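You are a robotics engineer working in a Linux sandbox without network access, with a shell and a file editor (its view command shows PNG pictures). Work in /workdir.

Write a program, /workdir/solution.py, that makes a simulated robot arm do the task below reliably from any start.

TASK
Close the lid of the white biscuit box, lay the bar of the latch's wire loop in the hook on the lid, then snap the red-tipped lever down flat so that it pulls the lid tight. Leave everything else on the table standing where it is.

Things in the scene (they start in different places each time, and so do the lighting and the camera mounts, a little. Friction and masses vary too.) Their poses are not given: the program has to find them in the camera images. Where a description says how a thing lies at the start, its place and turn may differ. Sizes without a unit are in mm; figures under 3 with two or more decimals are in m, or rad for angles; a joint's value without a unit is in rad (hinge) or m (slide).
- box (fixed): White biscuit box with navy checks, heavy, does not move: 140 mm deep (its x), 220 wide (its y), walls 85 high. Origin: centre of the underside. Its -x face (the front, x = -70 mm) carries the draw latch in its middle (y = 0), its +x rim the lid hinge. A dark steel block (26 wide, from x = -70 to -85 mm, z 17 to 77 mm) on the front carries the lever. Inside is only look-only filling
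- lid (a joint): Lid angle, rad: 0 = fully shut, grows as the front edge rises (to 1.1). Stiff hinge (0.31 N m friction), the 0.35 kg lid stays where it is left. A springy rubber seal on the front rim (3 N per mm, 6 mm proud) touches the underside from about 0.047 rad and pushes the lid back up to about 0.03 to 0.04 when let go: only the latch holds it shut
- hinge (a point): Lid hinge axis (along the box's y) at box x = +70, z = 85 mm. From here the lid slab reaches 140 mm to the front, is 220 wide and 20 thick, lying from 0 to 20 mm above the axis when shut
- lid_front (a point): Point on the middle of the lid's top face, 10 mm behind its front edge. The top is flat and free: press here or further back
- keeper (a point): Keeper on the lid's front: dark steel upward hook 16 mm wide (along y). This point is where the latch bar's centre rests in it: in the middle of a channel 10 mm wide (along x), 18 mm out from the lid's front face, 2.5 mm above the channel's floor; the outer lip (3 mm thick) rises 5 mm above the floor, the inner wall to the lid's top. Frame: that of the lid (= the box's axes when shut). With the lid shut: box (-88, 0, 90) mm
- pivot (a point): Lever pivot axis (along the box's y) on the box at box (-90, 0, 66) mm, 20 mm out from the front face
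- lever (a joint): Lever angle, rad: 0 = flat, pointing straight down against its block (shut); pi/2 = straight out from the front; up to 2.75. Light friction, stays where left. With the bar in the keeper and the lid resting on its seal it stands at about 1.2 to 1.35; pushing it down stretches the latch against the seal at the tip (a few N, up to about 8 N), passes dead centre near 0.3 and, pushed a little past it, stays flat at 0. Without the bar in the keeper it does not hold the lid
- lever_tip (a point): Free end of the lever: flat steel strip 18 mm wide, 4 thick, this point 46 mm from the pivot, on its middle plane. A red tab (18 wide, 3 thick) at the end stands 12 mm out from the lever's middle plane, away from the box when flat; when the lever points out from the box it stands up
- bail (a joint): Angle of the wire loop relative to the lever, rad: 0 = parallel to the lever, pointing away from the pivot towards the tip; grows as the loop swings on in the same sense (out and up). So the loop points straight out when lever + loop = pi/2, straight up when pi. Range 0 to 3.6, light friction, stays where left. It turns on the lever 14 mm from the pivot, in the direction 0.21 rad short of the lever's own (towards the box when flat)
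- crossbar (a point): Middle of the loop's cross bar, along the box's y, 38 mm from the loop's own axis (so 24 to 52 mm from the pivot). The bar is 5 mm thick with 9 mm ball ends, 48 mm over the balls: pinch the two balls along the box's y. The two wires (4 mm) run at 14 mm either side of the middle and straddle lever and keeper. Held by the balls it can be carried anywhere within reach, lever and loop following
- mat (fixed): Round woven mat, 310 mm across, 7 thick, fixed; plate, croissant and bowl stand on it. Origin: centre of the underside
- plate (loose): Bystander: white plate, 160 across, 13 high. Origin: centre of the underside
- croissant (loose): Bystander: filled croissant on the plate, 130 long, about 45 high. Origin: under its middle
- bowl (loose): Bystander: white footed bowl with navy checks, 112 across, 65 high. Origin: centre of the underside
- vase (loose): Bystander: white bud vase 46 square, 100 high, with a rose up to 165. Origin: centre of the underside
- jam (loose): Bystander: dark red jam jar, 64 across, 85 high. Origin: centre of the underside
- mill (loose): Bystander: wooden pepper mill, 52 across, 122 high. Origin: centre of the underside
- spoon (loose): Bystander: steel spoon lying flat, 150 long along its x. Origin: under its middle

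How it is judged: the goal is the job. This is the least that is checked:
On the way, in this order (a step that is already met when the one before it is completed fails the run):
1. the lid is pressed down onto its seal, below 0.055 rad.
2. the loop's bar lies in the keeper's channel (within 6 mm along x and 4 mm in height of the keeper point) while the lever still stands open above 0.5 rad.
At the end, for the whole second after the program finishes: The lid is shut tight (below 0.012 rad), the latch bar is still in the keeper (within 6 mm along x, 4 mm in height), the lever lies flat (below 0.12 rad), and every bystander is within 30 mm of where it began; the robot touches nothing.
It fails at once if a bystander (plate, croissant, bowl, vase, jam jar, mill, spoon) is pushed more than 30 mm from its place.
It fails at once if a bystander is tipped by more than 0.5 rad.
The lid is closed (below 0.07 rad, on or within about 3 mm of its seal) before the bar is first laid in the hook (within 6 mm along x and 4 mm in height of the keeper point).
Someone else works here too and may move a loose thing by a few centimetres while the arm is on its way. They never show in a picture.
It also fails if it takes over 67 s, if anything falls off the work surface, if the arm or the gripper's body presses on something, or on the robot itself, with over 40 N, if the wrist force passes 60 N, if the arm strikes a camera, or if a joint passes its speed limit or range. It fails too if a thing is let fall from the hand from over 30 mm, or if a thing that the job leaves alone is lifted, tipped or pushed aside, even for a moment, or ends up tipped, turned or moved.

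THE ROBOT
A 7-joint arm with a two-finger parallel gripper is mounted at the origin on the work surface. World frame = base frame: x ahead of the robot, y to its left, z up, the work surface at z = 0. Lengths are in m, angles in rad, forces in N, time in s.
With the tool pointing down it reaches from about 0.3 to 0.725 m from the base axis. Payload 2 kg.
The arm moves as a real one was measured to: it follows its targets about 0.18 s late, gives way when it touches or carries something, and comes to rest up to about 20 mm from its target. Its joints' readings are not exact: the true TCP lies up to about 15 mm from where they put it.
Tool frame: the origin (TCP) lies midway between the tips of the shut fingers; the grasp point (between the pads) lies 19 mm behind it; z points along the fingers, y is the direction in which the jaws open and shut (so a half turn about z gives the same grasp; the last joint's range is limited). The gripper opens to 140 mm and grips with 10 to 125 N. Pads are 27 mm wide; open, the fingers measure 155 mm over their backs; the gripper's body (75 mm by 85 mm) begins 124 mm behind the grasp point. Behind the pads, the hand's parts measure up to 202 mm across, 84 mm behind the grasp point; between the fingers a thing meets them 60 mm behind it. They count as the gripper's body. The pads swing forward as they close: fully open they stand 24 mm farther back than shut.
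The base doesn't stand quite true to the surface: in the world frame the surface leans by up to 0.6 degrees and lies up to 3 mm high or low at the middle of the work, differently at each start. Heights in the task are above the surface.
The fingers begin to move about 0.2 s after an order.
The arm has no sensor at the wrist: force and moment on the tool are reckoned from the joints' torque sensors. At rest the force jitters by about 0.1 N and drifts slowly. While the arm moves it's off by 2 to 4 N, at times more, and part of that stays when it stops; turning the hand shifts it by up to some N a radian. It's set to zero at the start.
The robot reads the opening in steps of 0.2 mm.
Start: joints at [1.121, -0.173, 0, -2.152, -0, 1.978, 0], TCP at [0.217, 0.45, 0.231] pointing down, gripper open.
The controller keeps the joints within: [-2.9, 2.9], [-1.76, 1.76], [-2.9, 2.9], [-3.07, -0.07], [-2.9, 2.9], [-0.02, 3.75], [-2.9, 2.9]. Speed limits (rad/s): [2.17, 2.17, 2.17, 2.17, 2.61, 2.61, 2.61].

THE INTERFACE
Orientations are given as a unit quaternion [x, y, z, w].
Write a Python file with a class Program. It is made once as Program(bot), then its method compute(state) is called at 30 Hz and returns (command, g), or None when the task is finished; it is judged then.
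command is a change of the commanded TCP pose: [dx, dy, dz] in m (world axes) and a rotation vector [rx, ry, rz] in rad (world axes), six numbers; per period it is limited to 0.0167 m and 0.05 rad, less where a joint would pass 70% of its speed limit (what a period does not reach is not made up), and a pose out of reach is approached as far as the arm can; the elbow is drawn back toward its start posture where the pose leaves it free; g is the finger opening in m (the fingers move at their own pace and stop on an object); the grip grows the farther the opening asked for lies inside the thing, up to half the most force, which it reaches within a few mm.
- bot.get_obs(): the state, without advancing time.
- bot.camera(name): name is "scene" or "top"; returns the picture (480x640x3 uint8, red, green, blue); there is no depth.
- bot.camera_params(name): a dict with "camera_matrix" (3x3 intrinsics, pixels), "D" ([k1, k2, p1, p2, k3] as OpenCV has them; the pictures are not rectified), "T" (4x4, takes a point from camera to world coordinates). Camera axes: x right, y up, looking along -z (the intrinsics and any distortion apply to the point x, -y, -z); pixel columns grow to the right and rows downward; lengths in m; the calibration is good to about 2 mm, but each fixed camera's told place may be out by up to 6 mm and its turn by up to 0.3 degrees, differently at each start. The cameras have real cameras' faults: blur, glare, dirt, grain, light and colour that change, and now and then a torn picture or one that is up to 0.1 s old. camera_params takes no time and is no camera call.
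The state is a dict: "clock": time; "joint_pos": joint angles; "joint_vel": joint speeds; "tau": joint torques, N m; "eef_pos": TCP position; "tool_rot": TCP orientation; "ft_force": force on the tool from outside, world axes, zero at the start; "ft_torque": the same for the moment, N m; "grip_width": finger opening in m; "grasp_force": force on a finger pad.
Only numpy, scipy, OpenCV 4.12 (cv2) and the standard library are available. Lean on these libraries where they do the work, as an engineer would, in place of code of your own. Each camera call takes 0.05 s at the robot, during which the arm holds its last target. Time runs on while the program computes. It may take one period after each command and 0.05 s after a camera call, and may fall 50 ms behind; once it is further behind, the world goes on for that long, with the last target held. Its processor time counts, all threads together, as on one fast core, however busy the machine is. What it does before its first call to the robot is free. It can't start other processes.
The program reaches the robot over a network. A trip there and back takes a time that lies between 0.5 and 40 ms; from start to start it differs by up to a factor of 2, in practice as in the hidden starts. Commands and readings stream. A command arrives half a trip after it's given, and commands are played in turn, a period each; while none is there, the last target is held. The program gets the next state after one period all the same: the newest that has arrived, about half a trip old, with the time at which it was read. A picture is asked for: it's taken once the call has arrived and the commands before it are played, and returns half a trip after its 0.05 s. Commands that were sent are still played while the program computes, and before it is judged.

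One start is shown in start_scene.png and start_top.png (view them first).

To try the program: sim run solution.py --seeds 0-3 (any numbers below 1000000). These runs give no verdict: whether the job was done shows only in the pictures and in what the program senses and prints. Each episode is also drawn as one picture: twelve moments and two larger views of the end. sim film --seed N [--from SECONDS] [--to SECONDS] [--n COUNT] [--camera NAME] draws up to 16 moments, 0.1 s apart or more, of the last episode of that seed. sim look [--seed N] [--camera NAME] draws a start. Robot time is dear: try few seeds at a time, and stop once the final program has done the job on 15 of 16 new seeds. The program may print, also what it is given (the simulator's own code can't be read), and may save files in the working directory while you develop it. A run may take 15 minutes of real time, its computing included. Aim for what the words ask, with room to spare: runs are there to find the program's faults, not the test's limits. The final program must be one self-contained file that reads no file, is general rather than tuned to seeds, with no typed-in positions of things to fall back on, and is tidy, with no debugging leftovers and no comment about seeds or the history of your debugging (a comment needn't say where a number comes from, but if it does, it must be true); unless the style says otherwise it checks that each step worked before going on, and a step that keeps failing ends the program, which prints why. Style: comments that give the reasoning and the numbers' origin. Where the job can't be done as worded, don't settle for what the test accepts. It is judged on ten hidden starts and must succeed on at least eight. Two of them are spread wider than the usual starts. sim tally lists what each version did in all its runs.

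View /workdir/start_scene.png

View /workdir/start_top.png

```bash
cd /workdir; ls -la; sim --help; sim run --help; sim look --help; sim film --help; nproc; python3 -c "import scipy,cv2,numpy;print(scipy.__version__,cv2.__version__,numpy.__version__)"; python3 -c "import matplotlib"
```

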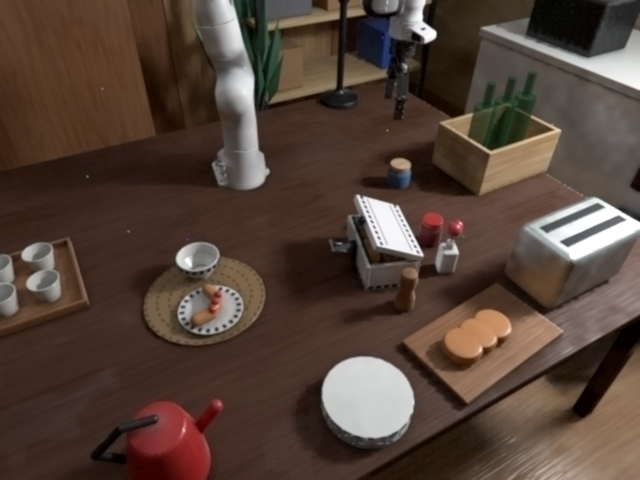

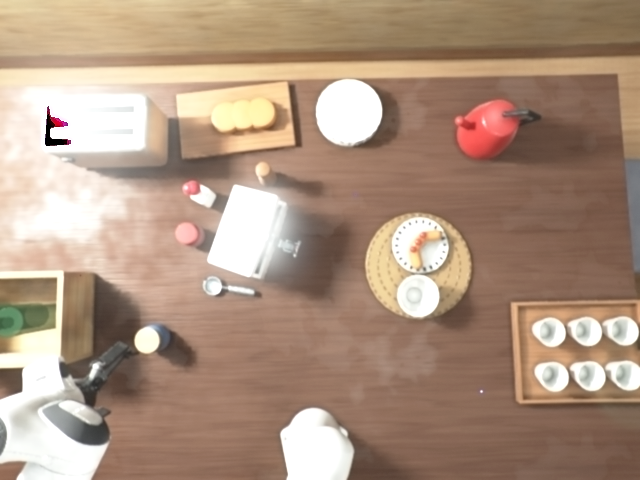

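```text
total 700
drwxr-xr-x  3 agent agent   4096 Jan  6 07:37 .
drwxr-xr-x 23 root  root    4096 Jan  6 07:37 ..
drwxr-xr-x  2 agent agent   4096 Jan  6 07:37 pics
-rw-r--r--  1 agent agent 390388 Jan  1  1970 start_scene.png
-rw-r--r--  1 agent agent 310119 Jan  1  1970 start_top.png
usage: sim [-h] {run,look,film,tally} ...

positional arguments:
  {run,look,film,tally}

options:
  -h, --help            show this help message and exit
usage: sim run [-h] [--seeds SEEDS] [--film] program

positional arguments:
  program

options:
  -h, --help     show this help message and exit
  --seeds SEEDS
  --film
usage: sim look [-h] [--seed SEED] [--camera CAMERA]

options:
  -h, --help       show this help message and exit
  --seed SEED
  --camera CAMERA
usage: sim film [-h] [--seed SEED] [--from START] [--to STOP] [--n N]
                [--camera CAMERA]

options:
  -h, --help       show this help message and exit
  --seed SEED
  --from START
  --to STOP
  --n N
  --camera CAMERA
4
1.16.1 4.12.0 2.3.5
Traceback (most recent call last):
  File "<string>", line 1, in <module>
    import matplotlib
ModuleNotFoundError: No module named 'matplotlib'
```

```bash
cd /workdir; for s in 0 1 2 3 4 5; do sim look --seed $s --camera top; sim look --seed $s --camera scene; done; ls pics; sim tally
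```

```text
picture: /workdir/pics/look_1.png
picture: /workdir/pics/look_2.png
picture: /workdir/pics/look_3.png
picture: /workdir/pics/look_4.png
picture: /workdir/pics/look_5.png
picture: /workdir/pics/look_6.png
picture: /workdir/pics/look_7.png
picture: /workdir/pics/look_8.png
picture: /workdir/pics/look_9.png
picture: /workdir/pics/look_10.png
picture: /workdir/pics/look_11.png
picture: /workdir/pics/look_12.png
look_1.png
look_10.png
look_11.png
look_12.png
look_2.png
look_3.png
look_4.png
look_5.png
look_6.png
look_7.png
look_8.png
look_9.png
no runs yet
```

```bash
cd /workdir; python3 -c "
import cv2,numpy as np
I=[cv2.imread(f'pics/look_{i}.png') for i in range(1,13)]
print(I[0].shape)
cv2.imwrite('m1.png',np.vstack([np.hstack(I[2*k:2*k+2]) for k in range(3)]))
cv2.imwrite('m2.png',np.vstack([np.hstack(I[2*k:2*k+2]) for k in range(3,6)]))
"
```

View /workdir/m1.png

View /workdir/m2.png

```text
(480, 640, 3)
```

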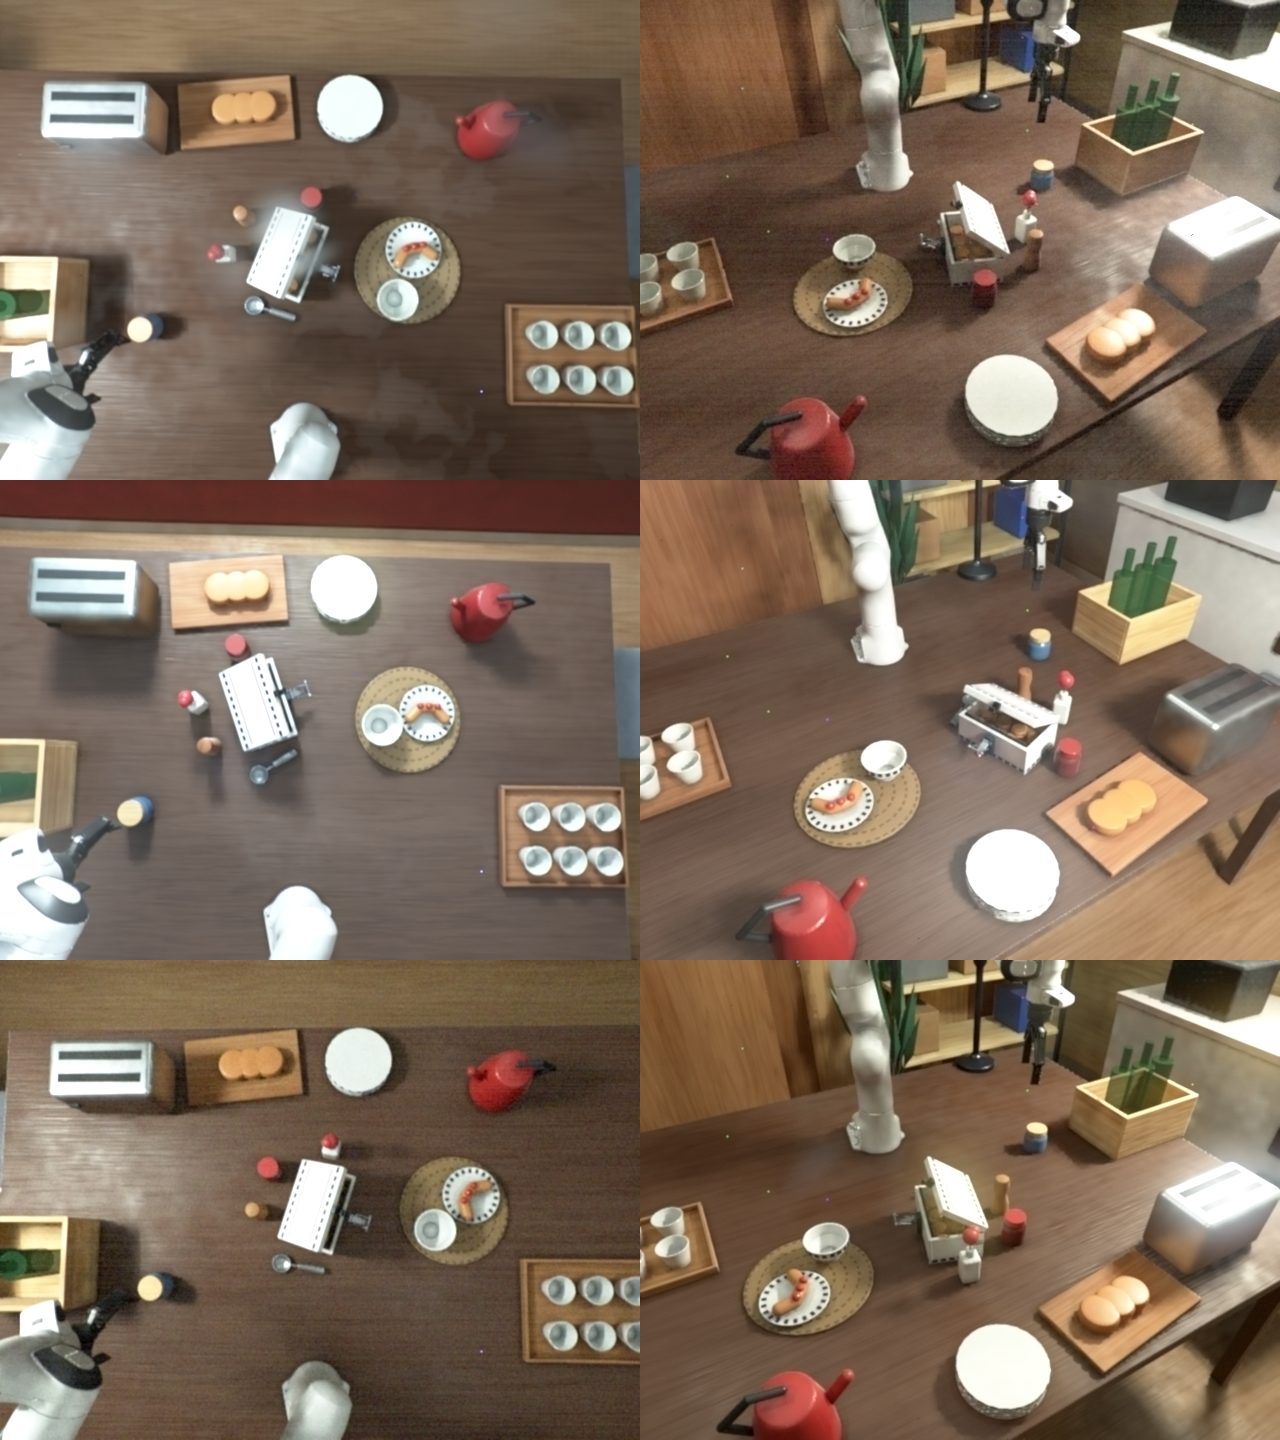

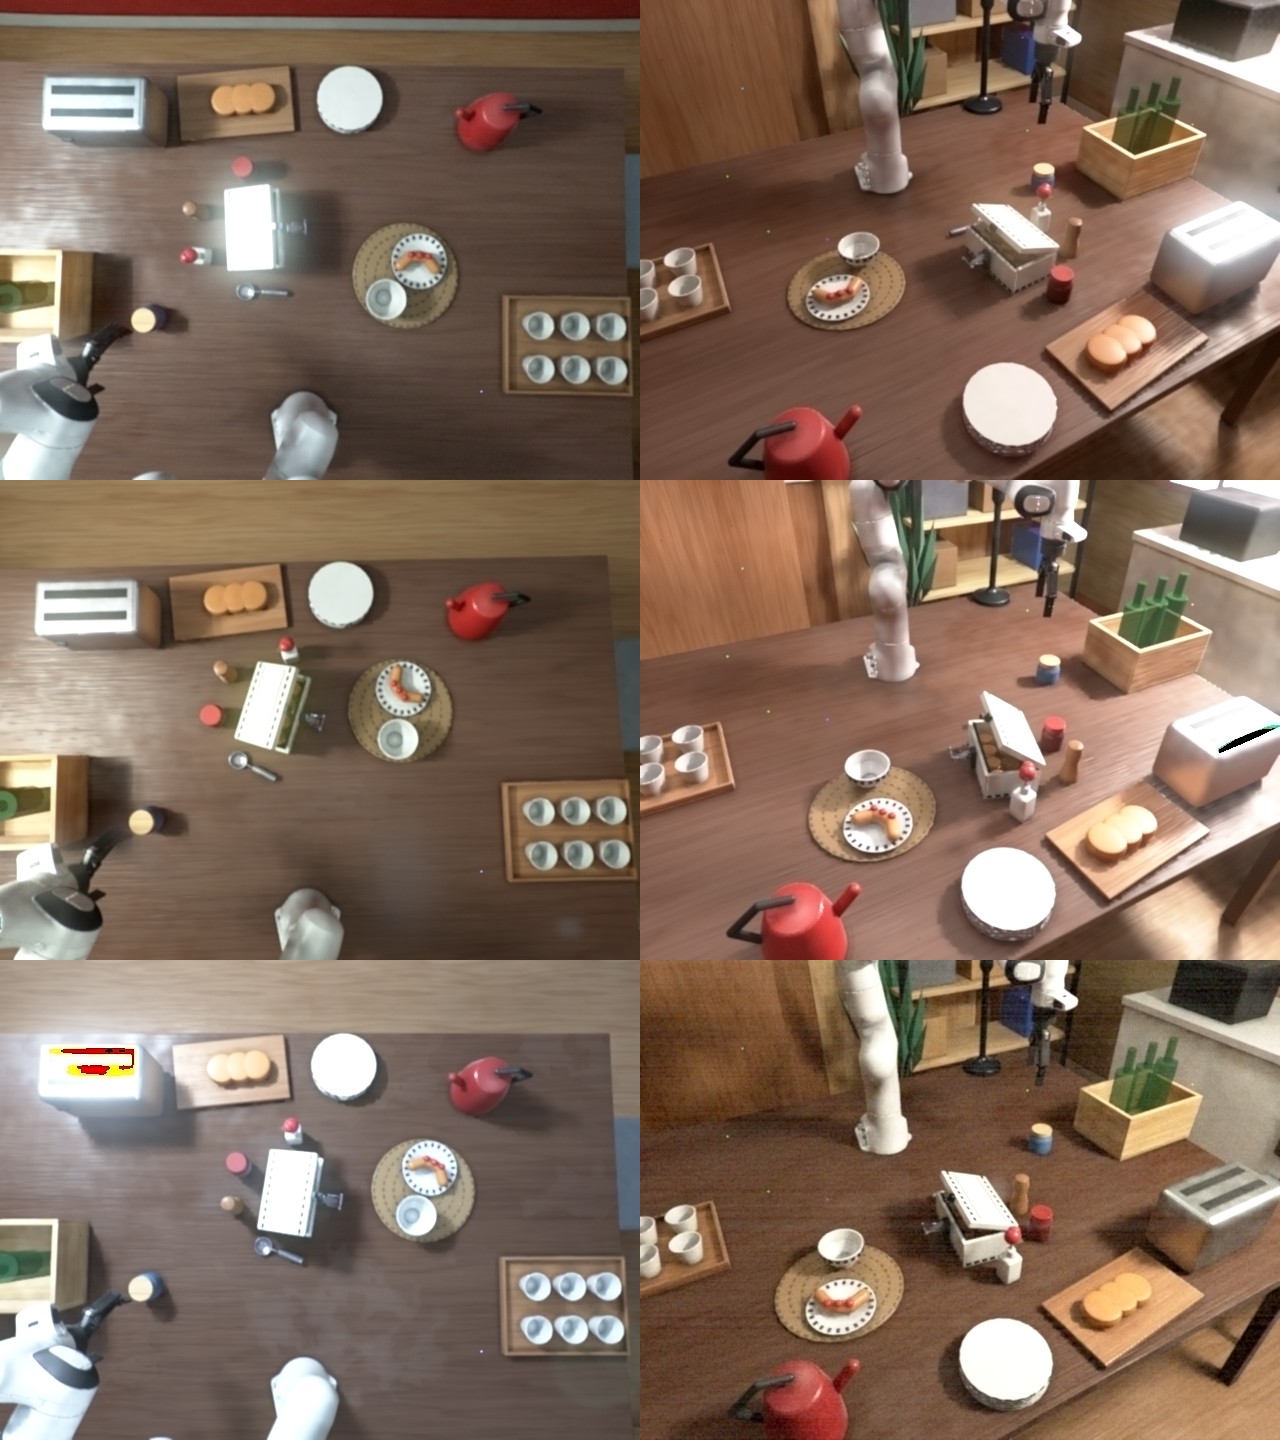

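```bash
cd /workdir; mkdir -p data dev; cat > dev/cap.py <<'E'
import numpy as np, time, os, pickle
class Program:
    def __init__(s,bot): s.bot=bot
    def compute(s,st):
        b=s.bot
        d={'st':st}
        for c in('top','scene'):
            d[c+'_p']=b.camera_params(c); d[c]=[]
        for i in range(6):
            for c in('top','scene'): d[c].append(b.camera(c))
        n=len(os.listdir('/workdir/data'))
        pickle.dump(d,open('/workdir/data/cap_%d.pkl'%time.time_ns(),'wb'))
        print(st,d['top_p'],d['scene_p'],b.get_obs()['clock'])
        return None
E
time sim run dev/cap.py --seeds 0-1; ls data pics
```

```text
seed 0: ran (1.97 s)
  peaks (forces smoothed over 0.04 s; joint_speed as a share of its limit): {'wrist_N': 0.04, 'joint_speed': 0.0}
  printed:
    {'clock': 0.0, 'joint_pos': array([ 1.12099763e+00, -1.71932140e-01,  4.64548773e-06, -2.15355576e+00,
           -3.34282737e-07,  1.97847918e+00,  4.52451663e-06]), 'joint_vel': array([-1.17223001e-03,  4.76709980e-05, -6.90578374e-04,  4.65616370e-04,
            8.70098325e-04,  1.80289930e-03,  1.69517077e-04]), 'tau': array([ -0.09452541, -26.15836051,  -0.23152986,  24.186215  ,
             0.6443687 ,   2.61966711,   0.04111575]), 'eef_pos': array([0.2170042 , 0.44946868, 0.22959251]), 'tool_rot': array([ 8.46988945e-01,  5.31608177e-01, -1.33136102e-03,  8.36280265e-04]), 'ft_force': array([0., 0., 0.]), 'ft_torque': array([-0.00429144, -0.00277586, -0.006455  ]), 'grasp_force': 0.0, 'grip_width': 0.139957} {'camera_matrix': array([[439.52,   0.  , 319.5 ],
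           [  0.  , 439.52, 239.5 ],
           [  0.  ,   0.  ,   1.  ]]), 'D': array([-0.05,  0.06,  0.  ,  0.  ,  0.  ]), 'T': array([[ 0.01109492,  0.99649716, -0.08288731,  0.43253091],
           [-0.99991871,  0.01053568, -0.00718131, -0.04638488],
           [-0.00628288,  0.08296025,  0.99653305,  1.28993427],
           [ 0.        ,  0.        ,  0.        ,  1.        ]])} {'camera_matrix': array([[492.        ,   0.        , 308.96666667],
           [  0.        , 492.        , 238.56666667],
           [  0.        ,   0.        ,   1.        ]]), 'D': array([0.0143, 0.    , 0.    , 0.    , 0.    ]), 'T': array([[ 0.48239128, -0.5567354 ,  0.6762724 ,  1.38146412],
           [ 0.8758925 ,  0.2972883 , -0.3800421 , -0.52621953],
           [ 0.01053502,  0.77567091,  0.63104964,  0.9382777 ],
           [ 0.        ,  0.        ,  0.        ,  1.        ]])} 0.675
seed 1: ran (1.97 s)
  peaks (forces smoothed over 0.04 s; joint_speed as a share of its limit): {'wrist_N': 0.04, 'joint_speed': 0.0}
  printed:
    {'clock': 0.0, 'joint_pos': array([ 1.12100048e+00, -1.71932897e-01,  4.66477671e-07, -2.15355854e+00,
            8.27949145e-07,  1.97848892e+00, -1.13684585e-06]), 'joint_vel': array([-0.00102967,  0.00015978,  0.00119081,  0.00098289,  0.00064347,
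            0.00092929,  0.0003828 ]), 'tau': array([ -0.22028471, -25.86706904,  -0.36539236,  24.27302691,
             0.6693273 ,   2.65332379,   0.0412774 ]), 'eef_pos': array([0.21700541, 0.44947066, 0.22959242]), 'tool_rot': array([ 8.46987906e-01,  5.31609844e-01, -1.32856366e-03,  8.33466578e-04]), 'ft_force': array([0., 0., 0.]), 'ft_torque': array([ 0.00636986, -0.01457394,  0.00431185]), 'grasp_force': 0.0, 'grip_width': 0.139957} {'camera_matrix': array([[439.52,   0.  , 319.5 ],
           [  0.  , 439.52, 239.5 ],
           [  0.  ,   0.  ,   1.  ]]), 'D': array([-0.05,  0.06,  0.  ,  0.  ,  0.  ]), 'T': array([[ 0.01451606,  0.99685715, -0.07787876,  0.44217567],
           [-0.99956468,  0.01646794,  0.0244796 , -0.01783421],
           [ 0.02568517,  0.07748951,  0.99666225,  1.26980444],
           [ 0.        ,  0.        ,  0.        ,  1.        ]])} {'camera_matrix': array([[492.        ,   0.        , 308.96666667],
           [  0.        , 492.        , 238.56666667],
           [  0.        ,   0.        ,   1.        ]]), 'D': array([0.0143, 0.    , 0.    , 0.    , 0.    ]), 'T': array([[ 0.4957507 , -0.55926976,  0.66441597,  1.37319892],
           [ 0.86825687,  0.33591783, -0.36508795, -0.49972812],
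           [-0.01900652,  0.75787634,  0.65212131,  0.93208403],
           [ 0.        ,  0.        ,  0.        ,  1.        ]])} 0.675
2 run
data:
cap_1799221169515850467.pkl
cap_1799221169598010952.pkl

pics:
look_1.png
look_10.png
look_11.png
look_12.png
look_2.png
look_3.png
look_4.png
look_5.png
look_6.png
look_7.png
look_8.png
look_9.png

real	0m12.258s
user	0m0.045s
sys	0m0.009s
```

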